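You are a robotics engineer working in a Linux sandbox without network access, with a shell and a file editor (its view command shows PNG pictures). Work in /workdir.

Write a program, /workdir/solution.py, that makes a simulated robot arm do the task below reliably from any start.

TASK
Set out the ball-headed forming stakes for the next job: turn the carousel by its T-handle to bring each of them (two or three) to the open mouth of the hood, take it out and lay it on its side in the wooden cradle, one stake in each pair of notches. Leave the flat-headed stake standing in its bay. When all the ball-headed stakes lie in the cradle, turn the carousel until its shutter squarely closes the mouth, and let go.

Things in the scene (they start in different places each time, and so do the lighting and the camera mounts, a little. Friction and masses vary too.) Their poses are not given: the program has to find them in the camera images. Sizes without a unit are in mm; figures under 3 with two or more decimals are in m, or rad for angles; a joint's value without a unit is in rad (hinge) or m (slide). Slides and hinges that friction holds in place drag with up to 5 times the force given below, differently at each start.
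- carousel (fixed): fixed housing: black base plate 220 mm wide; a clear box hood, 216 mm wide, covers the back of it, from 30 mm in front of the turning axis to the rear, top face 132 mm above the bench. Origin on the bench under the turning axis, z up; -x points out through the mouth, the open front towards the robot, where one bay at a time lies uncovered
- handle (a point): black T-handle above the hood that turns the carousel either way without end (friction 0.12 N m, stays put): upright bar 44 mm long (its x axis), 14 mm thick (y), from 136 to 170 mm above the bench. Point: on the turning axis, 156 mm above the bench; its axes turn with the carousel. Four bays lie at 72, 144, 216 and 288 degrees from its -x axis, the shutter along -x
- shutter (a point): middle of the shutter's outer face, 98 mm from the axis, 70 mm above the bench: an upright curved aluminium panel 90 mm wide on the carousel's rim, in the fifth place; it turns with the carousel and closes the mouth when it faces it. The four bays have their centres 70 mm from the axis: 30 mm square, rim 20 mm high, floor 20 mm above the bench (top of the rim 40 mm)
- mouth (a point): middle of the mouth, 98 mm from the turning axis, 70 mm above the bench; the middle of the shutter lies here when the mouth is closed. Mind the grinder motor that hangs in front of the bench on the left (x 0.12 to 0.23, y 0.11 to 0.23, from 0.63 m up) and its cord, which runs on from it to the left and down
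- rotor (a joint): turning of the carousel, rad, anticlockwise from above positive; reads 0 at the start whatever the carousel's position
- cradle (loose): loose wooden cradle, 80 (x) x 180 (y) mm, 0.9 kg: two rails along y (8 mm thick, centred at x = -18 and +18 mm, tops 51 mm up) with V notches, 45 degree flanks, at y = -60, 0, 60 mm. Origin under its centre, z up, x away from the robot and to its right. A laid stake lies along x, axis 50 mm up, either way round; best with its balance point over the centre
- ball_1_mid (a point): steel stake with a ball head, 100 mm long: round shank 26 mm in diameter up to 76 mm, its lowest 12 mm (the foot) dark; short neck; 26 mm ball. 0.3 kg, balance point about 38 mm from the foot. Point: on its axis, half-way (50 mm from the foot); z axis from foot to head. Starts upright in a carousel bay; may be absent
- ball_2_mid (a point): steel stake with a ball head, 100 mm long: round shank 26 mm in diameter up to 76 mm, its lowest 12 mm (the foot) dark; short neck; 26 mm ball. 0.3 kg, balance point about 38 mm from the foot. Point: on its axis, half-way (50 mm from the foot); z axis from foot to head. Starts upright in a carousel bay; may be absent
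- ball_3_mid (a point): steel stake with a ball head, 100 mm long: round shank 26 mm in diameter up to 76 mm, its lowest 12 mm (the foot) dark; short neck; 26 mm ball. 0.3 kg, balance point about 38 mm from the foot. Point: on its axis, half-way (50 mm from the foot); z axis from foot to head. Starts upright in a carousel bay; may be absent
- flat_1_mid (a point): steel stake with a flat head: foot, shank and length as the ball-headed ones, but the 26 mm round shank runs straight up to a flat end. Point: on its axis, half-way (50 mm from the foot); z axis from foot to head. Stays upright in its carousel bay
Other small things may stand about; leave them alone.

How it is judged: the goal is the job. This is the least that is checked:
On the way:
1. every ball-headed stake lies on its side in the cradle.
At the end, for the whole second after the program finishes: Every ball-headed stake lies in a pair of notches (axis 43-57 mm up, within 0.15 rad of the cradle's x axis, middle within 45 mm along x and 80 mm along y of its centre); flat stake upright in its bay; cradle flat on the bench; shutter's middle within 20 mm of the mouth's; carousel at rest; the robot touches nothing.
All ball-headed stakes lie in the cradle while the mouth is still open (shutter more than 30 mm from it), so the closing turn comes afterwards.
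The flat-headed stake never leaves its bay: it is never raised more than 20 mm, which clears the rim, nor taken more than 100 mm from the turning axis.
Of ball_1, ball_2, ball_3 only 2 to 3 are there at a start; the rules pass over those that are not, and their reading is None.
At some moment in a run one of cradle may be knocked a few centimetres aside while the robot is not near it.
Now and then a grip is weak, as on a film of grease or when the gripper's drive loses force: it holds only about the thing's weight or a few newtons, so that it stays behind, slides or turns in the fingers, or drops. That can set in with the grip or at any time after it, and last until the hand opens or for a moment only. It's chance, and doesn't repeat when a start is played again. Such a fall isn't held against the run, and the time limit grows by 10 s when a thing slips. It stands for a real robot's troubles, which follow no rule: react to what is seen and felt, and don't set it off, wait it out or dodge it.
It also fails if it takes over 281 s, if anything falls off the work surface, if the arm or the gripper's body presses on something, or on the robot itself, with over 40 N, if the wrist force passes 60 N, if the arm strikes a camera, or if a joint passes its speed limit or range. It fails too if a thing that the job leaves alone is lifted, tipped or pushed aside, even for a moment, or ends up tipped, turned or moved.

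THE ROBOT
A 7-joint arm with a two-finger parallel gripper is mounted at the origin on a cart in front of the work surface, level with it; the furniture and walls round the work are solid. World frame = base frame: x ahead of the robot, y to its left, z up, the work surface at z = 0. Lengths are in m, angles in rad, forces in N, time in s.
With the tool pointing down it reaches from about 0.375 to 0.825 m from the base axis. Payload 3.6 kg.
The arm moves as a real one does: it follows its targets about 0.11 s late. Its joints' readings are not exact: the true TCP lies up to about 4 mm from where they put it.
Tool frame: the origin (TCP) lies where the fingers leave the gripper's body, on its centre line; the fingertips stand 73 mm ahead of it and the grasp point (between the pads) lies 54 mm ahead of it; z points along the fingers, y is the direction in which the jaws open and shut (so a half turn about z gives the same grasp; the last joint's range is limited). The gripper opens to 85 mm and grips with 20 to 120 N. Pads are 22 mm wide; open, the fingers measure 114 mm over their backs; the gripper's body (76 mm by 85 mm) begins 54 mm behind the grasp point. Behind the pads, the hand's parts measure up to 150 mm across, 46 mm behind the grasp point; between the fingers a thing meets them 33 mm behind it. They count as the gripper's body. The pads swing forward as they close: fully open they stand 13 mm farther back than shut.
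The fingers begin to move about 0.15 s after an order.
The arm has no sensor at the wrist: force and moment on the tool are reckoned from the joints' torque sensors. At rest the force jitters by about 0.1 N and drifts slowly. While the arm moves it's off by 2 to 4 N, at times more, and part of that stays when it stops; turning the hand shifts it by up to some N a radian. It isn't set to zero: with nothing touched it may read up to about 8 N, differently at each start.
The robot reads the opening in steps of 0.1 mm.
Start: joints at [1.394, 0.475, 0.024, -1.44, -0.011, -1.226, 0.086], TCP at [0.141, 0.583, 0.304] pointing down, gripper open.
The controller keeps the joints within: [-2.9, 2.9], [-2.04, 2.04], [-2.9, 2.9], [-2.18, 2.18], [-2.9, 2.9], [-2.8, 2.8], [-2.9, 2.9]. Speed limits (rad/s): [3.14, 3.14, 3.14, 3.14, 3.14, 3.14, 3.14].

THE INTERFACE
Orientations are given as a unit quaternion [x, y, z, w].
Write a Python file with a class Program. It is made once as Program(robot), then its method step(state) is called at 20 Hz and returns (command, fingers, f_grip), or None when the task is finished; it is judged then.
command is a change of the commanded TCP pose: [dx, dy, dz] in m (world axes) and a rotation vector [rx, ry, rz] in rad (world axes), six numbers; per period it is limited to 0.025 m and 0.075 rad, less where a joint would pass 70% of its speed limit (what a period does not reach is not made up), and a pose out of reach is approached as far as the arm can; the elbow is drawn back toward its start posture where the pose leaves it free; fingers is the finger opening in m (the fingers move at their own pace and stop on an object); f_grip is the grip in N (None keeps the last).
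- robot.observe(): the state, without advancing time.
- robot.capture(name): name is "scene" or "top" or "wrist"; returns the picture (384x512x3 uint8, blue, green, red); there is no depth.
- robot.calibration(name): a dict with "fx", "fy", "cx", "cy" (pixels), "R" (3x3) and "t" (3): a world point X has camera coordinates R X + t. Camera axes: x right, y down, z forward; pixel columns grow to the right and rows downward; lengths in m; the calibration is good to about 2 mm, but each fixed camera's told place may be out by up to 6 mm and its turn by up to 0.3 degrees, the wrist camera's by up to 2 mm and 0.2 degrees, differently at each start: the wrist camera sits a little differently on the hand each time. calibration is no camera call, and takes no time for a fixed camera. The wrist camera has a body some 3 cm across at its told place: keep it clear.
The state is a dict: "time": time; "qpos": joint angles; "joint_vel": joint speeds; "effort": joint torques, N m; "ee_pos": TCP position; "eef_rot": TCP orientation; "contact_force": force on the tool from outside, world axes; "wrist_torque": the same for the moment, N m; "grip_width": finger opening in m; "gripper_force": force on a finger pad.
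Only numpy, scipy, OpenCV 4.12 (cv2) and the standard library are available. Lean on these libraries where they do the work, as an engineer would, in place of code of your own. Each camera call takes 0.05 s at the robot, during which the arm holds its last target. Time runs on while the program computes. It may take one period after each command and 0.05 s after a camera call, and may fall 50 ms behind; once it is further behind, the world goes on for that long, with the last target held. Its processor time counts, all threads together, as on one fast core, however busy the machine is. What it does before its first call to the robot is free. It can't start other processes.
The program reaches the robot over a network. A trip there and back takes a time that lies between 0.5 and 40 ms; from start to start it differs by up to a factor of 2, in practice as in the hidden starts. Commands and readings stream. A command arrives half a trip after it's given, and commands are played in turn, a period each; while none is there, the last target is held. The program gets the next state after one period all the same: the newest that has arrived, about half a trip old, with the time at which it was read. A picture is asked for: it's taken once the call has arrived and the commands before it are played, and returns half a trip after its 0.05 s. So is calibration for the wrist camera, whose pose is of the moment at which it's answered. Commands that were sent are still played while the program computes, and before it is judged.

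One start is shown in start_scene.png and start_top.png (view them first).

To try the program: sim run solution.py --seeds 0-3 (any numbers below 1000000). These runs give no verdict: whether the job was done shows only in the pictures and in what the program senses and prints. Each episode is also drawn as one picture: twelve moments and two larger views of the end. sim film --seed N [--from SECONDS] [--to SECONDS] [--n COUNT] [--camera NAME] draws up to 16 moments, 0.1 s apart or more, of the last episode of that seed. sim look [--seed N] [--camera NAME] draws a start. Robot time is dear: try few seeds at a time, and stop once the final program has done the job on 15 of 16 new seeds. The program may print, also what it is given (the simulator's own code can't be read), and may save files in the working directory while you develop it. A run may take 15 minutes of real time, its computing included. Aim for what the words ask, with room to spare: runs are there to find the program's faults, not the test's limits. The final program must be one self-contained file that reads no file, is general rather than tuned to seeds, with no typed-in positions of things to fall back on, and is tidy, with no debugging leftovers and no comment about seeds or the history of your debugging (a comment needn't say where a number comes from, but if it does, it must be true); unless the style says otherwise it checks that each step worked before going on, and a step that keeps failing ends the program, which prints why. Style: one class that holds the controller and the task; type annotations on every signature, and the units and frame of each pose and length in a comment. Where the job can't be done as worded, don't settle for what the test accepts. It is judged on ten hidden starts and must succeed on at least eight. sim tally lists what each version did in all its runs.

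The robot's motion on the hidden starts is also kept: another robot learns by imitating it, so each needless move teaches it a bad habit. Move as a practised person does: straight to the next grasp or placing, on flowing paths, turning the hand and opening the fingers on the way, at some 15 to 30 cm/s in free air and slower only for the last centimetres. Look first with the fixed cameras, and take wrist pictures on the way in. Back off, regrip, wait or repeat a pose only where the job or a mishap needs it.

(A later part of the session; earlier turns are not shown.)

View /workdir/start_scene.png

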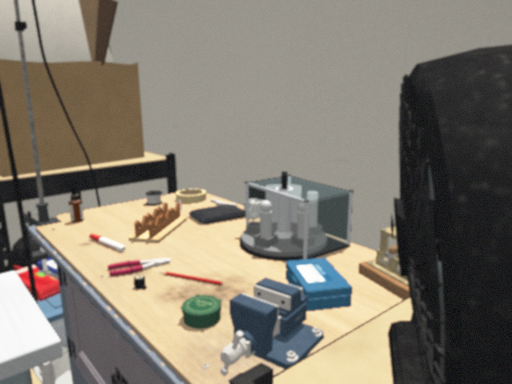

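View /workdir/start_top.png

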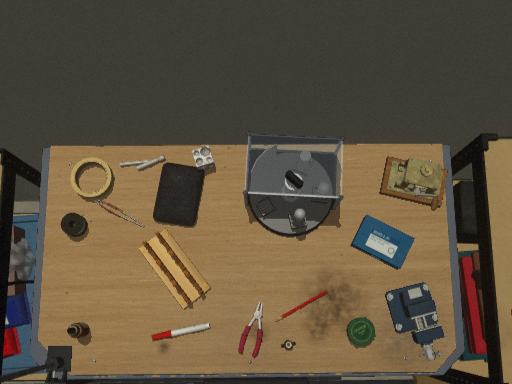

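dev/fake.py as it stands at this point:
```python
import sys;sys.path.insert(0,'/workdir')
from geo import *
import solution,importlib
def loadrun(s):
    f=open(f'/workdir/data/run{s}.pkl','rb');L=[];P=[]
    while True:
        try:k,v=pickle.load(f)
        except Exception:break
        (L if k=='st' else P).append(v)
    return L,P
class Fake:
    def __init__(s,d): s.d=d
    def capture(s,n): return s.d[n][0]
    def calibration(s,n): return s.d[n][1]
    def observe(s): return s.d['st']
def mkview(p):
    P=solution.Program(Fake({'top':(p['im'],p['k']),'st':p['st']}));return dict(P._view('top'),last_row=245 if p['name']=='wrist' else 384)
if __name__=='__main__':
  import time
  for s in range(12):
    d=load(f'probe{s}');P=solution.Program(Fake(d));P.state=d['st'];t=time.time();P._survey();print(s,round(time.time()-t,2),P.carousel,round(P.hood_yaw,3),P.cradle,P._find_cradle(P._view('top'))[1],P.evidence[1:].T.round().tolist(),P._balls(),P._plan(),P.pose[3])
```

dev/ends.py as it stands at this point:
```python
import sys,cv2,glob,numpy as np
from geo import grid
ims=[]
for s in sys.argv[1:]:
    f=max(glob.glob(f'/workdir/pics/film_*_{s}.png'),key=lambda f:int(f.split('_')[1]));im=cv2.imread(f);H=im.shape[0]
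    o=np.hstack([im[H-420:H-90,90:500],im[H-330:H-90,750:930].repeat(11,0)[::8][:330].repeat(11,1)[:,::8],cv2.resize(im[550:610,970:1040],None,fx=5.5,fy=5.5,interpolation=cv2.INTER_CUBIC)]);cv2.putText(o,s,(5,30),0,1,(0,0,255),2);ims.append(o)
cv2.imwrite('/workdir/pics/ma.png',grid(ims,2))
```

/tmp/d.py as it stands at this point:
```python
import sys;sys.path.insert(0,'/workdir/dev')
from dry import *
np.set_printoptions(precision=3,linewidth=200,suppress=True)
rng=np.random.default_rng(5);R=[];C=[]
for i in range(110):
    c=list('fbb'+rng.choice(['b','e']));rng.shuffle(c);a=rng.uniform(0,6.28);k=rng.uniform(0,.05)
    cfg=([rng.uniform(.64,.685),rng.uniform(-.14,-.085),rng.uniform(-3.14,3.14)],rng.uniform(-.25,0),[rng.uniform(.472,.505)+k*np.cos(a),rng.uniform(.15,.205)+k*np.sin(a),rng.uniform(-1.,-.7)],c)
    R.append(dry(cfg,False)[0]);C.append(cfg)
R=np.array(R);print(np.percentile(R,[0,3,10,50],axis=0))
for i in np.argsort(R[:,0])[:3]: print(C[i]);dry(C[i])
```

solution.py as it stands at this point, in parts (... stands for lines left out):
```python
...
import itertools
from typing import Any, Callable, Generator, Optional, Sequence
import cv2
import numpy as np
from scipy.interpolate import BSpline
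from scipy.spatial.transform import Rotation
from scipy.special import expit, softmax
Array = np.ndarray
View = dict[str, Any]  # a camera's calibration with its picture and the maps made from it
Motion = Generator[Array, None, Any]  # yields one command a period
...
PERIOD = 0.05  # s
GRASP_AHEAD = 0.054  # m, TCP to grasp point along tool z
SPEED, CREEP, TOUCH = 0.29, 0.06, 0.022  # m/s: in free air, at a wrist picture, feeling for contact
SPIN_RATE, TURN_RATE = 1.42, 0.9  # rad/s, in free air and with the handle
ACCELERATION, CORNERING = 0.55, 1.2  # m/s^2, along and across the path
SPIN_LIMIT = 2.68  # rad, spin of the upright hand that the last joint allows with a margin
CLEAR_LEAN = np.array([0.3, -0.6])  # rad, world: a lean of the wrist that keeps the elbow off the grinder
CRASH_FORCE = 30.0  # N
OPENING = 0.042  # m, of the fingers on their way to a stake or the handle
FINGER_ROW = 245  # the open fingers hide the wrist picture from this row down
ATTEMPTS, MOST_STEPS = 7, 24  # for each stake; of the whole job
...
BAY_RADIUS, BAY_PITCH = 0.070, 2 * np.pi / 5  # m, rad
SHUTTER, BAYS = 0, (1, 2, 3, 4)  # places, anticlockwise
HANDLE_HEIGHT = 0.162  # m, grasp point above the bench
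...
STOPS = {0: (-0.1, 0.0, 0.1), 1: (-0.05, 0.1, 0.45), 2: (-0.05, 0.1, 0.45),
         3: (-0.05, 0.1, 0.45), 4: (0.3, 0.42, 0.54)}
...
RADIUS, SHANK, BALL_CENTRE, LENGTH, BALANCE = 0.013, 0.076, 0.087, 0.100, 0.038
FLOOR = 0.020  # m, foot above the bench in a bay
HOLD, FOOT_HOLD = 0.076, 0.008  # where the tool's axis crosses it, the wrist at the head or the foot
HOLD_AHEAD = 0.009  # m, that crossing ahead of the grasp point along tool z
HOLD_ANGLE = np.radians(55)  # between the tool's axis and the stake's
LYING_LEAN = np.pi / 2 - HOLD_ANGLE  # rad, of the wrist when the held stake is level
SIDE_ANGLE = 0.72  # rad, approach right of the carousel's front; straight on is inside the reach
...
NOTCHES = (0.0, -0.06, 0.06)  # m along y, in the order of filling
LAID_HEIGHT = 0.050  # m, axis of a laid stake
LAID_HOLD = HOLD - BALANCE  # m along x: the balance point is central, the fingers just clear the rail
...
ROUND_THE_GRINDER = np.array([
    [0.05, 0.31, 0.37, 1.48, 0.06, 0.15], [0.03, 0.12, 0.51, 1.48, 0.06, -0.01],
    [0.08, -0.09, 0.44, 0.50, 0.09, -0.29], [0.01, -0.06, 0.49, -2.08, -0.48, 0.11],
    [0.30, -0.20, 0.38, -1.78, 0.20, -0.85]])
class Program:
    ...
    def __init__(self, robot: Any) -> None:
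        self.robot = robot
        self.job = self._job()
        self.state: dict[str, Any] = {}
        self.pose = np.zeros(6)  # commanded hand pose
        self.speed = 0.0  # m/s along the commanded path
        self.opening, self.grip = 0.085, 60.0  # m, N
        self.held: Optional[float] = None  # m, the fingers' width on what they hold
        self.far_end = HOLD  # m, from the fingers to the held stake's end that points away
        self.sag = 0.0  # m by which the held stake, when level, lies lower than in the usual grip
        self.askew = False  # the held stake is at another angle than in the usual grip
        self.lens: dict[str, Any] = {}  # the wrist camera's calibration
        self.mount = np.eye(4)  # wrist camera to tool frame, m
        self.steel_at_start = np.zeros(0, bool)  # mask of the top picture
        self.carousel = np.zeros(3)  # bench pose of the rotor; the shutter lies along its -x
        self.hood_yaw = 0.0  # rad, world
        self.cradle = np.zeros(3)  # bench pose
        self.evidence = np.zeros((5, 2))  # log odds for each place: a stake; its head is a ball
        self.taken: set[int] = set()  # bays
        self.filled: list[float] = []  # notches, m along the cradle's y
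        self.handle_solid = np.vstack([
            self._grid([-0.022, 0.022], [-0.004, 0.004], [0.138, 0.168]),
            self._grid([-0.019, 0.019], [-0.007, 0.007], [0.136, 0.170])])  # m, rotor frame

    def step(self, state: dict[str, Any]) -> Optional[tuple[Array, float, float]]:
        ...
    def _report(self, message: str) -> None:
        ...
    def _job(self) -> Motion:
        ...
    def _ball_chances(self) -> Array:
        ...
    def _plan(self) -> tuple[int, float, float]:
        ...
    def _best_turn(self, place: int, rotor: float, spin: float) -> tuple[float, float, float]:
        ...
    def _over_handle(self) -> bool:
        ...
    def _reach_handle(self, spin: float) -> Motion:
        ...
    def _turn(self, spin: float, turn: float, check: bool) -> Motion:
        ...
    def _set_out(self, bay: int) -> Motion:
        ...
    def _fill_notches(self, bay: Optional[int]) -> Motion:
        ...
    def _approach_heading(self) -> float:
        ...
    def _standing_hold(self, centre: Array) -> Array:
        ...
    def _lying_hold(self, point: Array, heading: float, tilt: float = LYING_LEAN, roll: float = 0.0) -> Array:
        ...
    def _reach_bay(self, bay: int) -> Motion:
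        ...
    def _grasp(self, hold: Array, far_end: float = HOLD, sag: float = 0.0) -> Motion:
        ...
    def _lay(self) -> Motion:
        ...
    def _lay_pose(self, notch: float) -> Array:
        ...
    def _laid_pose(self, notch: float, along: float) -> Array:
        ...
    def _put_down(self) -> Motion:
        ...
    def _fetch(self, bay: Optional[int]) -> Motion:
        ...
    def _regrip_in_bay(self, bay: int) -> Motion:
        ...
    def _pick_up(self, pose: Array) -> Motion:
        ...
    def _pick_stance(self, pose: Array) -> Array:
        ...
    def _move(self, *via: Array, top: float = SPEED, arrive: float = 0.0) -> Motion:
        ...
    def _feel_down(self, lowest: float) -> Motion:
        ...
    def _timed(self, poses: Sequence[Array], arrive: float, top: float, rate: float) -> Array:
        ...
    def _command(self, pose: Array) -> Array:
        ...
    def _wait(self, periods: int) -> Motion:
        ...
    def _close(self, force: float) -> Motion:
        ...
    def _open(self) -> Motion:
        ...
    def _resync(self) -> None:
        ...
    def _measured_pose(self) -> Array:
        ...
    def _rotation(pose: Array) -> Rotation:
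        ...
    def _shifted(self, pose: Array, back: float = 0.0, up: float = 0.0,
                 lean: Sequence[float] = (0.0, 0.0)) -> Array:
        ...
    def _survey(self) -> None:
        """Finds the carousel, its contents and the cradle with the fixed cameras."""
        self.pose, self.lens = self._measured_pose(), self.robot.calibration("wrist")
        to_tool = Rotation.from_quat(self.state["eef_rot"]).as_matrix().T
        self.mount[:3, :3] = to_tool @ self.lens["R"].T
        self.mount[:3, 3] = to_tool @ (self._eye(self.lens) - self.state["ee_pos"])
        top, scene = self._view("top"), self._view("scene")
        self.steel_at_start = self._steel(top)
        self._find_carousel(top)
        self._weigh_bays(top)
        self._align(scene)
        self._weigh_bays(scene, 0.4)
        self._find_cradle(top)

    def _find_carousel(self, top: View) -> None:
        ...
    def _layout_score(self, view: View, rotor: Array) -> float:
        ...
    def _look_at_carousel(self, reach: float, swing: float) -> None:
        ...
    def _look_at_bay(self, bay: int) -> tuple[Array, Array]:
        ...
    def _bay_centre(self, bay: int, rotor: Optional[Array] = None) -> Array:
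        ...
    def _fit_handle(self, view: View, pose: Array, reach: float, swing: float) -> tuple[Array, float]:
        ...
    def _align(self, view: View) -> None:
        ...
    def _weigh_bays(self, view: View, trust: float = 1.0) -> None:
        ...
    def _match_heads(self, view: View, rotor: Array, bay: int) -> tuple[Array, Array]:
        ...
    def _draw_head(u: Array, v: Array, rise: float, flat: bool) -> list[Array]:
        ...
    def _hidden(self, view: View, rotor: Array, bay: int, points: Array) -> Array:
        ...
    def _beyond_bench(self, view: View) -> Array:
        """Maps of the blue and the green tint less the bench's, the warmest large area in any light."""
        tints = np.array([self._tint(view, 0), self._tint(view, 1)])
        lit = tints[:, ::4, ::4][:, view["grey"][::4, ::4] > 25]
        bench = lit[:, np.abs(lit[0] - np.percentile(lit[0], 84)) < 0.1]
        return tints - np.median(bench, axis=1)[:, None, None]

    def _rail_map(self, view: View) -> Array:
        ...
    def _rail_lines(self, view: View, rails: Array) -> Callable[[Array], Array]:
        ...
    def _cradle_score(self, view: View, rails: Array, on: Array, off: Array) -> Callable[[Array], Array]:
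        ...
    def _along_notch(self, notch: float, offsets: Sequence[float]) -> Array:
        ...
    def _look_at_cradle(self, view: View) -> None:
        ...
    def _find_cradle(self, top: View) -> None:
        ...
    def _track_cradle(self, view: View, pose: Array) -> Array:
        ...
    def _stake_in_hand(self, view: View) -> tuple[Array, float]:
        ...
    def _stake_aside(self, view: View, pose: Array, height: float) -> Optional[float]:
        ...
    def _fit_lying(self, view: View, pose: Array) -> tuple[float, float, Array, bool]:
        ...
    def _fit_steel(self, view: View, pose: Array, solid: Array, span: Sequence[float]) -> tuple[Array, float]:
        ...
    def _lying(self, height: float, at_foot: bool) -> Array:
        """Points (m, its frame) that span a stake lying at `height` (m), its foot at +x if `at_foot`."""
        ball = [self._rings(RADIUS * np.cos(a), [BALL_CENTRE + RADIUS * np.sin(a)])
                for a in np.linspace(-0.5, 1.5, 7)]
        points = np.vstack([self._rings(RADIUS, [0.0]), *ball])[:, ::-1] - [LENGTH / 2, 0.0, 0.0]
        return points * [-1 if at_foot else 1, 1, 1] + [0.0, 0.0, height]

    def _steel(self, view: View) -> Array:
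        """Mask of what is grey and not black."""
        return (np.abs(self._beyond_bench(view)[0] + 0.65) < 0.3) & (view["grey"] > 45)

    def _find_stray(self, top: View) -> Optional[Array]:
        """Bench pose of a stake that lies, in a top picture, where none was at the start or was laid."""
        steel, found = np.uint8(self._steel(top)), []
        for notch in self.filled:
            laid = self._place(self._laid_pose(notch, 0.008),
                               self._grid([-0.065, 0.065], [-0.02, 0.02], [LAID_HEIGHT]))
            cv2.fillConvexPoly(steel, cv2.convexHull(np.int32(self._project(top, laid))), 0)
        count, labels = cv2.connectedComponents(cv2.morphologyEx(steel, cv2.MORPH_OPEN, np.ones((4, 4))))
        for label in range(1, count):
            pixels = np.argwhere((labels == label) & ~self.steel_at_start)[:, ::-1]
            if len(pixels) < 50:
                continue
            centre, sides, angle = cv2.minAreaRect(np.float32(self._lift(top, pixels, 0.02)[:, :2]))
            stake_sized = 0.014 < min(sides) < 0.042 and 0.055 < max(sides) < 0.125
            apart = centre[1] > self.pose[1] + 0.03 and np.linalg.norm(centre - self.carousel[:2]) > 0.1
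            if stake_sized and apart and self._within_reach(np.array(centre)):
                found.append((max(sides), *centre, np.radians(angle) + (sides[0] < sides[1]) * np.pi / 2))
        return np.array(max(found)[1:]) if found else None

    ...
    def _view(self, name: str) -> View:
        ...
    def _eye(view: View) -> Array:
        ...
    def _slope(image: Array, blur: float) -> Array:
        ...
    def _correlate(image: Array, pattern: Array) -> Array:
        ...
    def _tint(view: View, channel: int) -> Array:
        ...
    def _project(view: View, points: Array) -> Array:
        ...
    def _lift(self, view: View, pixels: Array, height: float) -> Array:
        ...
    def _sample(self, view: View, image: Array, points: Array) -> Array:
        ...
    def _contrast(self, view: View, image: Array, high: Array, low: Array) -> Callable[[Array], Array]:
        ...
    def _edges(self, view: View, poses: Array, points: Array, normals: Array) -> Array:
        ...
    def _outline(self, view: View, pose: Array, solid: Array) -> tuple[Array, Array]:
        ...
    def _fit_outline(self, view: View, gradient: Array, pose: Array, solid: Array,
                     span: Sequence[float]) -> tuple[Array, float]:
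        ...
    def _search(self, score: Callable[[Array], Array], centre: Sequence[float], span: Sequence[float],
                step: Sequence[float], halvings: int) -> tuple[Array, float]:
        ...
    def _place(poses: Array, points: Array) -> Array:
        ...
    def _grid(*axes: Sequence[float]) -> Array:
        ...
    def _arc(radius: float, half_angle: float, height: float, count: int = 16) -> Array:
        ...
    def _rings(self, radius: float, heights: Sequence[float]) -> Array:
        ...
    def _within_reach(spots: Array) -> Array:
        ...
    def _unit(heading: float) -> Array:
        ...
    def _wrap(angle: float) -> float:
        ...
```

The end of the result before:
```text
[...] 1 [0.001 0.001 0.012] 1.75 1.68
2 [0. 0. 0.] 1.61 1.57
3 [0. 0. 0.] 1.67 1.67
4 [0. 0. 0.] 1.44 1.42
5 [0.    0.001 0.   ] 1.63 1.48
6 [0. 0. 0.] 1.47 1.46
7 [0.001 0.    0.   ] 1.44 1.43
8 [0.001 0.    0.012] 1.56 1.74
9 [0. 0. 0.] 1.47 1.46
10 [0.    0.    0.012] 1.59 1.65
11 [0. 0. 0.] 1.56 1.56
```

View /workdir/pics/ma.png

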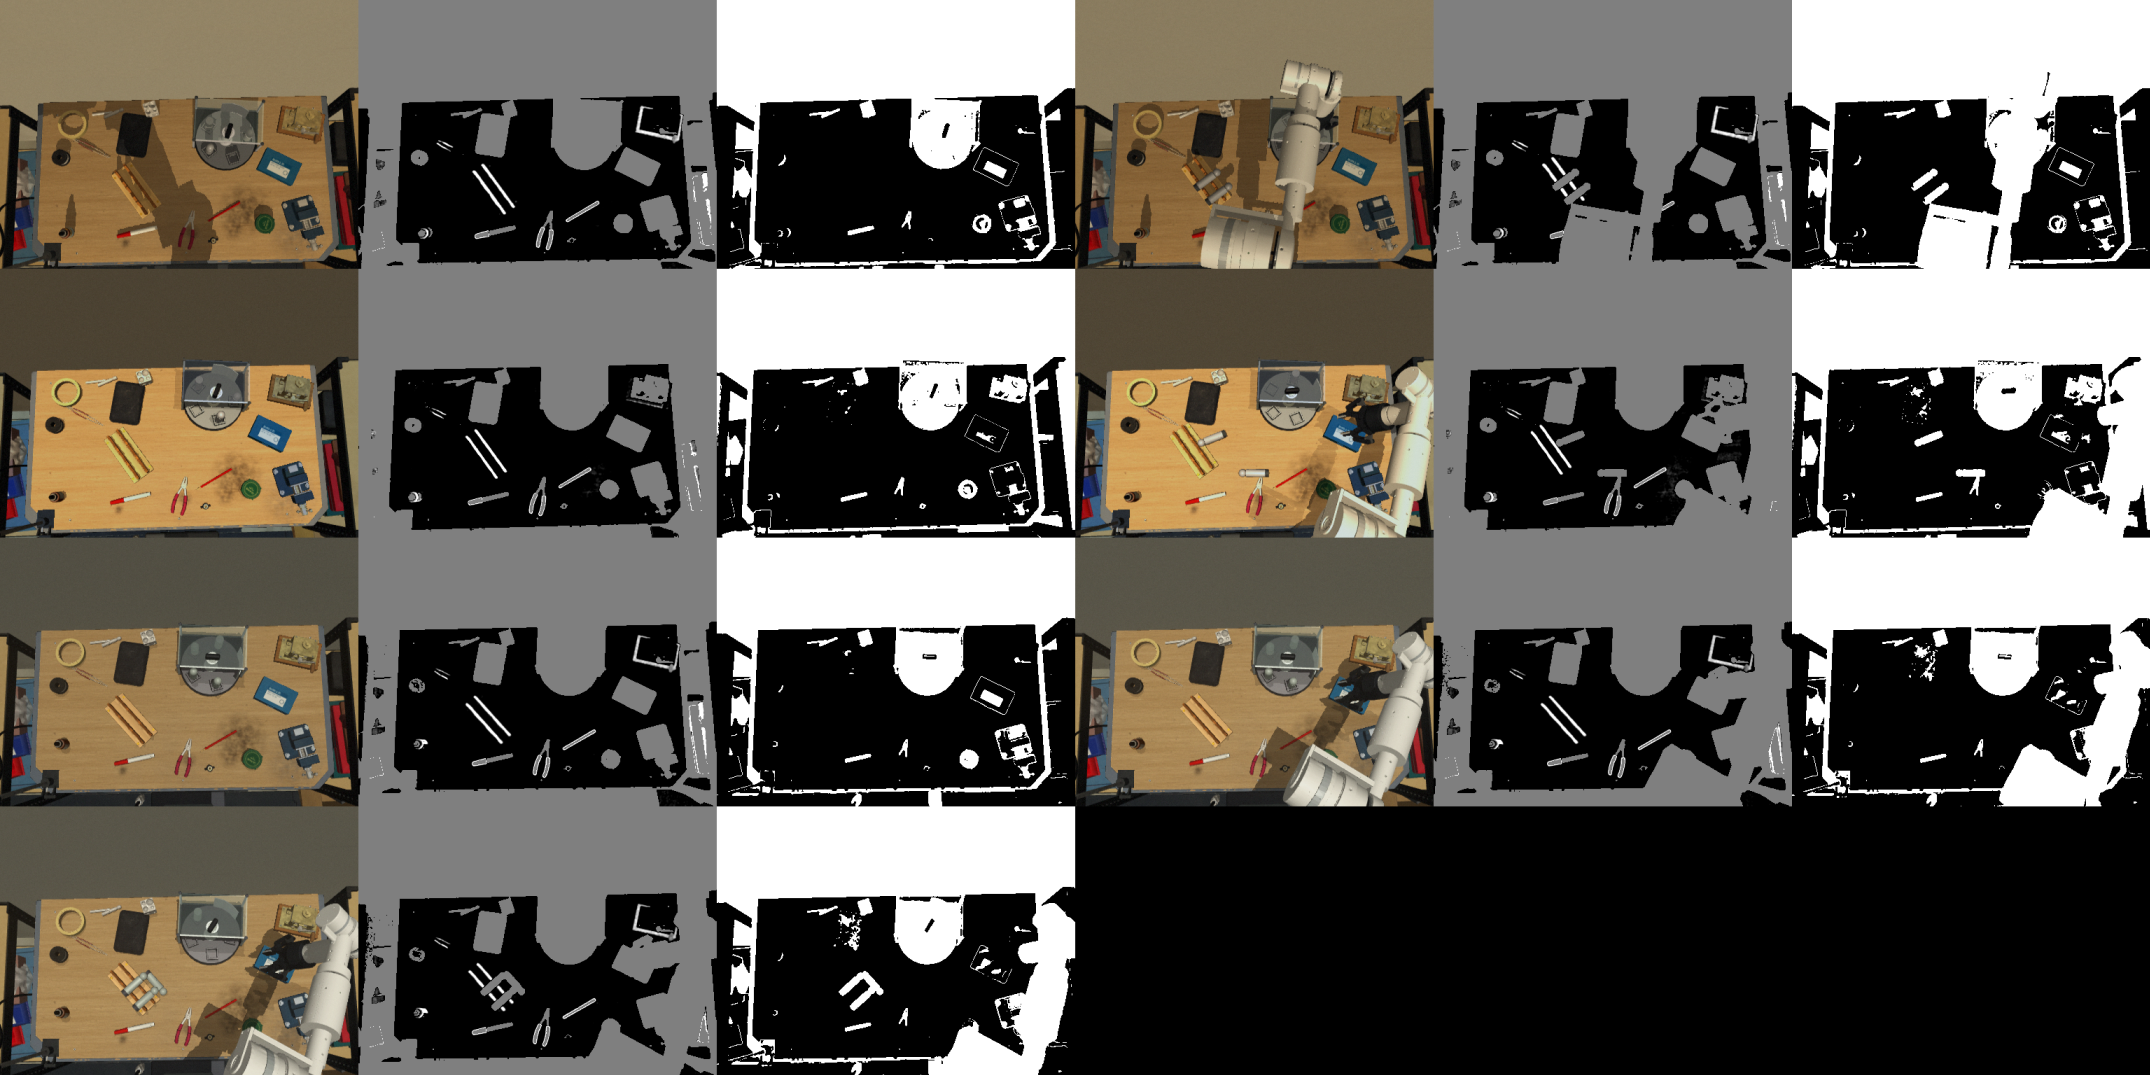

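```bash
cd /workdir && export OMP_NUM_THREADS=1 && python3 - <<'E'
s=open('solution.py').read()
def rep(a,b):
    global s
    assert s.count(a)==1,a
    s=s.replace(a,b)
rep('np.percentile(lit[0], 84)','np.percentile(lit[0], 80)')
rep('''self.steel_at_start = np.zeros(0, bool)  # mask of the top picture''','''self.bare_at_start = np.zeros(0, bool)  # mask of the wood in the first top picture''')
rep('''self.steel_at_start = self._steel(top)''','''self.bare_at_start = self._beyond_bench(top)[0] > -0.35''')
rep('''    def _steel(self, view: View) -> Array:
        """Mask of what is grey and not black."""
        return (np.abs(self._beyond_bench(view)[0] + 0.65) < 0.3) & (view["grey"] > 45)

''','')
rep('''        steel, found = np.uint8(self._steel(top)), []
''','''        steel, found = np.uint8((np.abs(self._beyond_bench(top)[0] + 0.65) < 0.3) & (top["grey"] > 45)), []
''')
rep('& ~self.steel_at_start','& self.bare_at_start')
open('solution.py','w').write(s)
E
python3 -m pyflakes solution.py; awk 'length>110' solution.py
cat > /tmp/n.py <<'E'
import sys;sys.path.insert(0,'/workdir/dev')
from fake import *
import v4
np.set_printoptions(precision=3,suppress=True,linewidth=200)
for s in [108,13,11,4,6]:
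    L,P=loadrun(s);v0=mkview(P[0])
    for p in P[1:]:
        if p['name']=='top':
            o=[]
            for C in (v4.Program,solution.Program):
                G=C(None);G.filled=list(p['filled']);G.cradle=p['cradle'];G.pose=p['pose'];G.carousel=p['carousel']
                if C is v4.Program: G.steel_at_start=G._steel(v0)
                else: G.bare_at_start=G._beyond_bench(v0)[0]>-.35
                v=mkview(p);G._look_at_cradle(v);o.append(G._find_stray(v))
            print(s,round(p['t']),*o)
E
cd dev; python3 /tmp/n.py
```

```text
108 14 [0.491 0.091 0.524] [0.491 0.091 0.524]
108 14 [0.491 0.091 0.524] [0.491 0.091 0.524]
108 34 [0.54  0.143 1.928] [0.54  0.143 1.928]
108 35 [0.54  0.143 1.928] [0.54  0.143 1.928]
13 11 None None
13 60 None None
11 16 [ 0.45  -0.152  0.996] [ 0.45  -0.152  0.996]
11 16 [ 0.45  -0.152  0.996] [ 0.45  -0.152  0.996]
11 37 [ 0.464 -0.145  3.14 ] [ 0.464 -0.145  3.14 ]
11 37 [ 0.464 -0.145  3.14 ] [ 0.464 -0.145  3.14 ]
4 24 [ 0.482 -0.162  1.539] [ 0.482 -0.162  1.539]
4 24 [ 0.482 -0.162  1.539] [ 0.482 -0.162  1.539]
4 42 [ 0.484 -0.075  2.857] [ 0.484 -0.075  2.857]
4 42 [ 0.484 -0.075  2.857] [ 0.484 -0.075  2.857]
6 19 None None
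```

```bash
cd /workdir && cp solution.py dev/v5.py && sim run solution.py --seeds 120-123; python3 dev/ends.py 120 121 122 123
```

View /workdir/pics/ma.png

```text
seed 120: ran (56.08 s, 0.46 s of it while the program computed)
  peaks (forces smoothed over 0.04 s; joint_speed as a share of its limit): {'wrist_N': 21.08, 'joint_speed': 0.44}
  printed:
    54.6 s: done: 3 stakes laid, the mouth is closed
seed 121: ran (38.0 s, 0.38 s of it while the program computed)
  peaks (forces smoothed over 0.04 s; joint_speed as a share of its limit): {'wrist_N': 18.63, 'joint_speed': 0.45}
  printed:
    36.5 s: done: 2 stakes laid, the mouth is closed
seed 122: ran (57.59 s, 0.53 s of it while the program computed)
  peaks (forces smoothed over 0.04 s; joint_speed as a share of its limit): {'wrist_N': 22.3, 'joint_speed': 0.58}
  printed:
    56.1 s: done: 3 stakes laid, the mouth is closed
seed 123: ran (42.93 s, 0.42 s of it while the program computed)
  peaks (forces smoothed over 0.04 s; joint_speed as a share of its limit): {'wrist_N': 20.52, 'joint_speed': 0.65}
  printed:
    41.5 s: done: 2 stakes laid, the mouth is closed
seed 120 drawn, picture: /workdir/pics/film_53_120.png
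seed 121 drawn, picture: /workdir/pics/film_53_121.png
seed 122 drawn, picture: /workdir/pics/film_53_122.png
seed 123 drawn, picture: /workdir/pics/film_53_123.png
4 run
```

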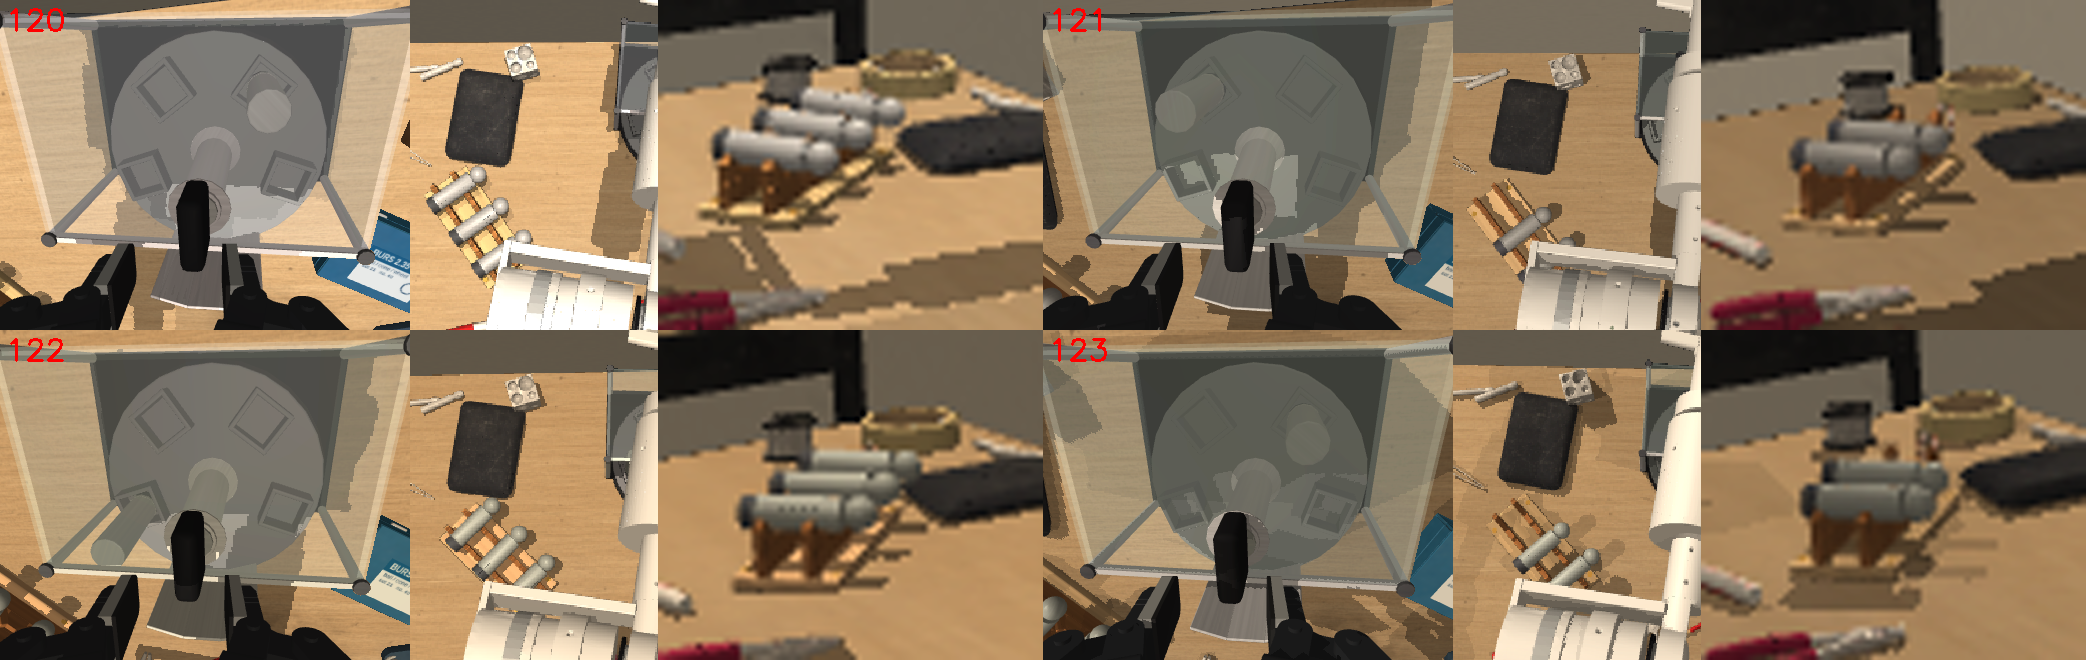

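```bash
cd /workdir && sim run solution.py --seeds 124-127; python3 dev/ends.py 124 125 126 127
```

View /workdir/pics/ma.png

```text
seed 124: ran (52.63 s, 0.4 s of it while the program computed)
  peaks (forces smoothed over 0.04 s; joint_speed as a share of its limit): {'wrist_N': 18.05, 'joint_speed': 0.48}
  printed:
    51.2 s: done: 3 stakes laid, the mouth is closed
seed 125: ran (57.58 s, 0.41 s of it while the program computed)
  peaks (forces smoothed over 0.04 s; joint_speed as a share of its limit): {'wrist_N': 22.26, 'joint_speed': 0.5}
  printed:
    56.1 s: done: 3 stakes laid, the mouth is closed
seed 126: ran (57.82 s, 0.4 s of it while the program computed)
  peaks (forces smoothed over 0.04 s; joint_speed as a share of its limit): {'wrist_N': 22.38, 'joint_speed': 0.44}
  printed:
    56.4 s: done: 3 stakes laid, the mouth is closed
seed 127: ran (42.98 s, 0.16 s of it while the program computed)
  peaks (forces smoothed over 0.04 s; joint_speed as a share of its limit): {'wrist_N': 18.65, 'joint_speed': 0.44}
  printed:
    41.6 s: done: 2 stakes laid, the mouth is closed
seed 124 drawn, picture: /workdir/pics/film_57_124.png
seed 125 drawn, picture: /workdir/pics/film_57_125.png
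seed 126 drawn, picture: /workdir/pics/film_57_126.png
seed 127 drawn, picture: /workdir/pics/film_57_127.png
4 run
```

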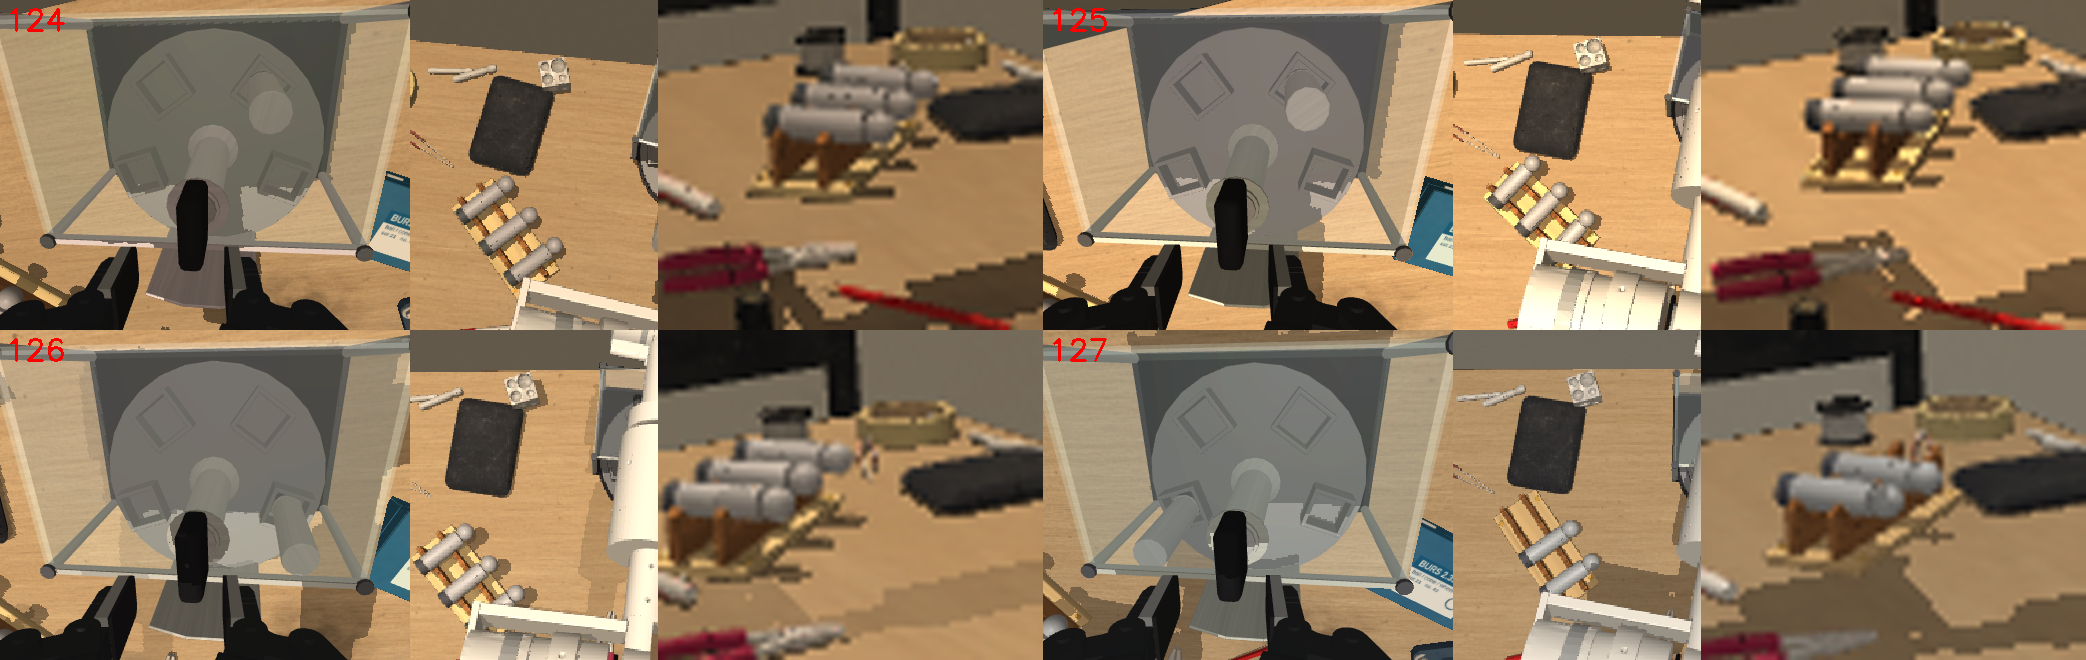

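```bash
cd /workdir && sim run solution.py --seeds 128-131; python3 dev/ends.py 128 129 130 131
```

View /workdir/pics/ma.png

```text
seed 128: ran (57.77 s, 0.5 s of it while the program computed)
  peaks (forces smoothed over 0.04 s; joint_speed as a share of its limit): {'wrist_N': 19.15, 'joint_speed': 0.44}
  printed:
    56.3 s: done: 3 stakes laid, the mouth is closed
seed 129: ran (36.98 s, 0.41 s of it while the program computed)
  peaks (forces smoothed over 0.04 s; joint_speed as a share of its limit): {'wrist_N': 17.62, 'joint_speed': 0.45}
  printed:
    35.5 s: done: 2 stakes laid, the mouth is closed
seed 130: ran (45.87 s, 0.4 s of it while the program computed)
  peaks (forces smoothed over 0.04 s; joint_speed as a share of its limit): {'wrist_N': 20.96, 'joint_speed': 0.44}
  printed:
    44.4 s: done: 2 stakes laid, the mouth is closed
seed 131: ran (42.58 s, 0.4 s of it while the program computed)
  peaks (forces smoothed over 0.04 s; joint_speed as a share of its limit): {'wrist_N': 16.66, 'joint_speed': 0.49}
  printed:
    41.1 s: done: 2 stakes laid, the mouth is closed
seed 128 drawn, picture: /workdir/pics/film_61_128.png
seed 129 drawn, picture: /workdir/pics/film_61_129.png
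seed 130 drawn, picture: /workdir/pics/film_61_130.png
seed 131 drawn, picture: /workdir/pics/film_61_131.png
4 run
```

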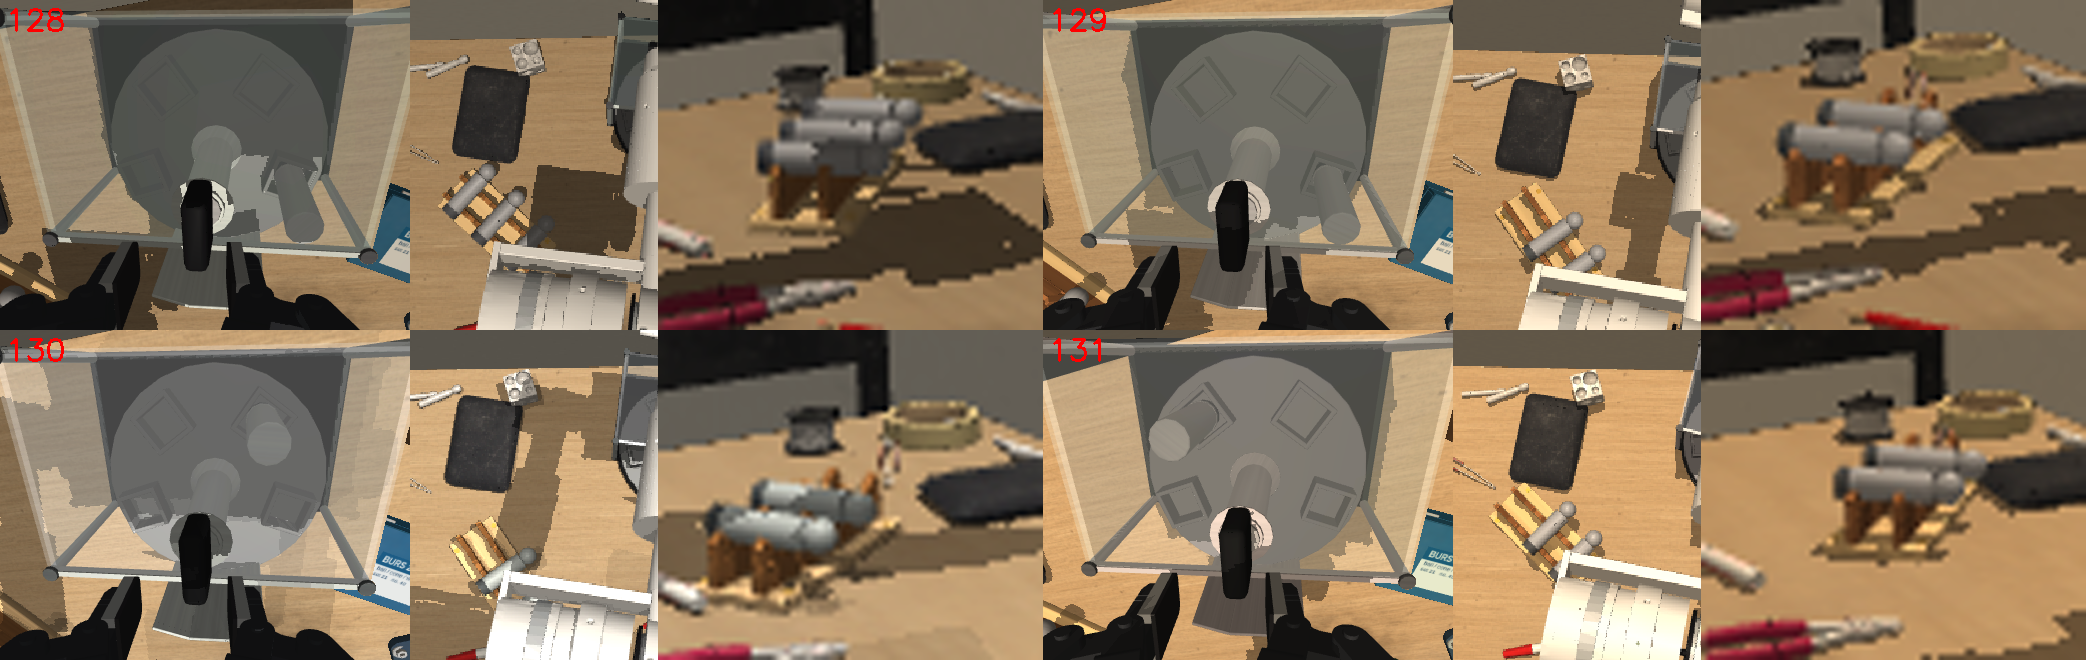

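```bash
cd /workdir && sim run solution.py --seeds 132-135; python3 dev/ends.py 132 133 134 135
```

View /workdir/pics/ma.png

```text
seed 132: ran (51.85 s, 0.47 s of it while the program computed)
  peaks (forces smoothed over 0.04 s; joint_speed as a share of its limit): {'wrist_N': 13.62, 'joint_speed': 0.44}
  printed:
    50.4 s: done: 3 stakes laid, the mouth is closed
seed 133: ran (57.6 s, 0.43 s of it while the program computed)
  peaks (forces smoothed over 0.04 s; joint_speed as a share of its limit): {'wrist_N': 23.27, 'joint_speed': 0.63}
  printed:
    56.1 s: done: 3 stakes laid, the mouth is closed
seed 134: ran (61.13 s, 0.46 s of it while the program computed)
  peaks (forces smoothed over 0.04 s; joint_speed as a share of its limit): {'wrist_N': 20.38, 'joint_speed': 0.44}
  printed:
    59.6 s: done: 3 stakes laid, the mouth is closed
seed 135: ran (59.84 s, 0.37 s of it while the program computed)
  peaks (forces smoothed over 0.04 s; joint_speed as a share of its limit): {'wrist_N': 22.39, 'joint_speed': 0.54}
  printed:
    58.4 s: done: 3 stakes laid, the mouth is closed
seed 132 drawn, picture: /workdir/pics/film_65_132.png
seed 133 drawn, picture: /workdir/pics/film_65_133.png
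seed 134 drawn, picture: /workdir/pics/film_65_134.png
seed 135 drawn, picture: /workdir/pics/film_65_135.png
4 run
```

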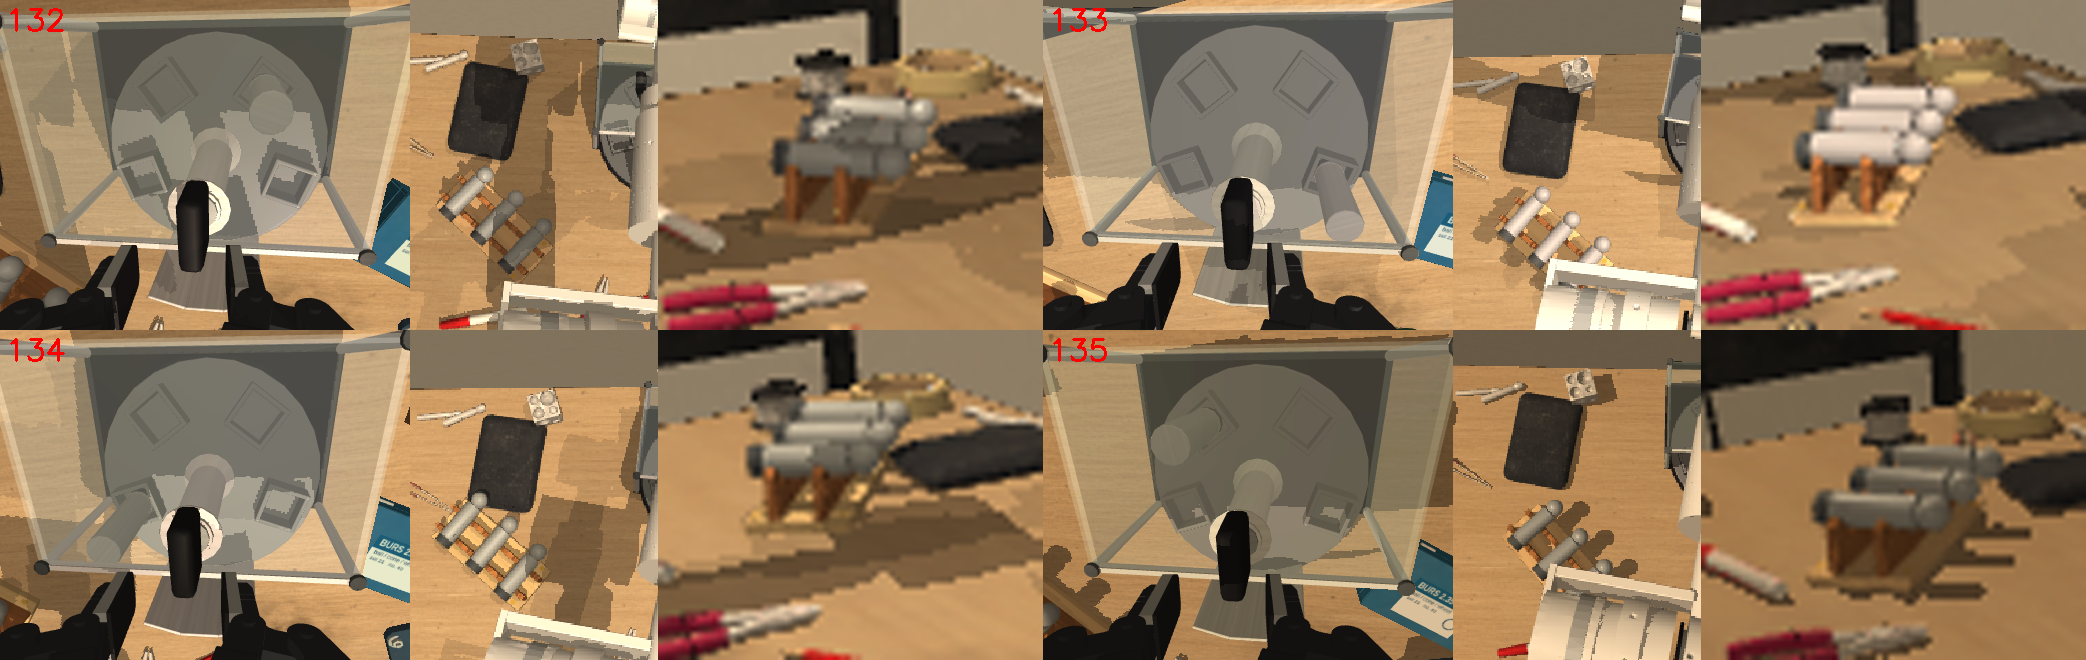

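```bash
cd /workdir && cmp solution.py dev/v5.py && python3 -m pyflakes solution.py; grep -nE "seed|debug|open\(|pickle|TODO" solution.py; wc -l solution.py; sim tally
```

```text
214:        yield from self._open()
308:        yield from self._open()
341:        yield from self._open()
498:    def _open(self) -> Motion:
974 solution.py
versions 1-8: 22 runs
version 9, dev/run.py: 4 runs, on seeds 1,3,5,7; peak wrist force 24 N, highest fall 0 mm, largest shift of a thing to be left alone 0 mm
version 10, dev/run.py: 1 runs, on seeds 6; peak wrist force 23 N, highest fall 0 mm, largest shift of a thing to be left alone 0 mm
version 11, dev/run.py: 1 runs, on seeds 8; peak wrist force 5 N, highest fall 61 mm, largest shift of a thing to be left alone 0 mm
version 12, dev/run.py: 1 runs, on seeds 8; peak wrist force 18 N, highest fall 72 mm, largest shift of a thing to be left alone 0 mm
version 13, dev/run.py: 1 runs, on seeds 4; peak wrist force 21 N, highest fall 72 mm, largest shift of a thing to be left alone 0 mm
version 14, dev/run.py: 1 runs, on seeds 11; peak wrist force 22 N, highest fall 48 mm, largest shift of a thing to be left alone 0 mm
version 15, dev/run.py: 1 runs, on seeds 11; peak wrist force 34 N, highest fall 58 mm, largest shift of a thing to be left alone 0 mm
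version 16, solution.py: 10 runs, on seeds 100-109; peak wrist force 25 N, highest fall 9 mm, largest shift of a thing to be left alone 0 mm
version 17, dev/run.py: 2 runs, on seeds 12,111; peak wrist force 23 N, highest fall 1 mm, largest shift of a thing to be left alone 0 mm
version 18, dev/run.py: 1 runs, on seeds 13; peak wrist force 13 N, highest fall 103 mm, largest shift of a thing to be left alone 0 mm
version 19, solution.py: 4 runs, on seeds 110-113; peak wrist force 24 N, highest fall 0 mm, largest shift of a thing to be left alone 0 mm
version 20, solution.py as it stands: 16 runs, on seeds 120-135; peak wrist force 23 N, highest fall 0 mm, largest shift of a thing to be left alone 0 mm
```

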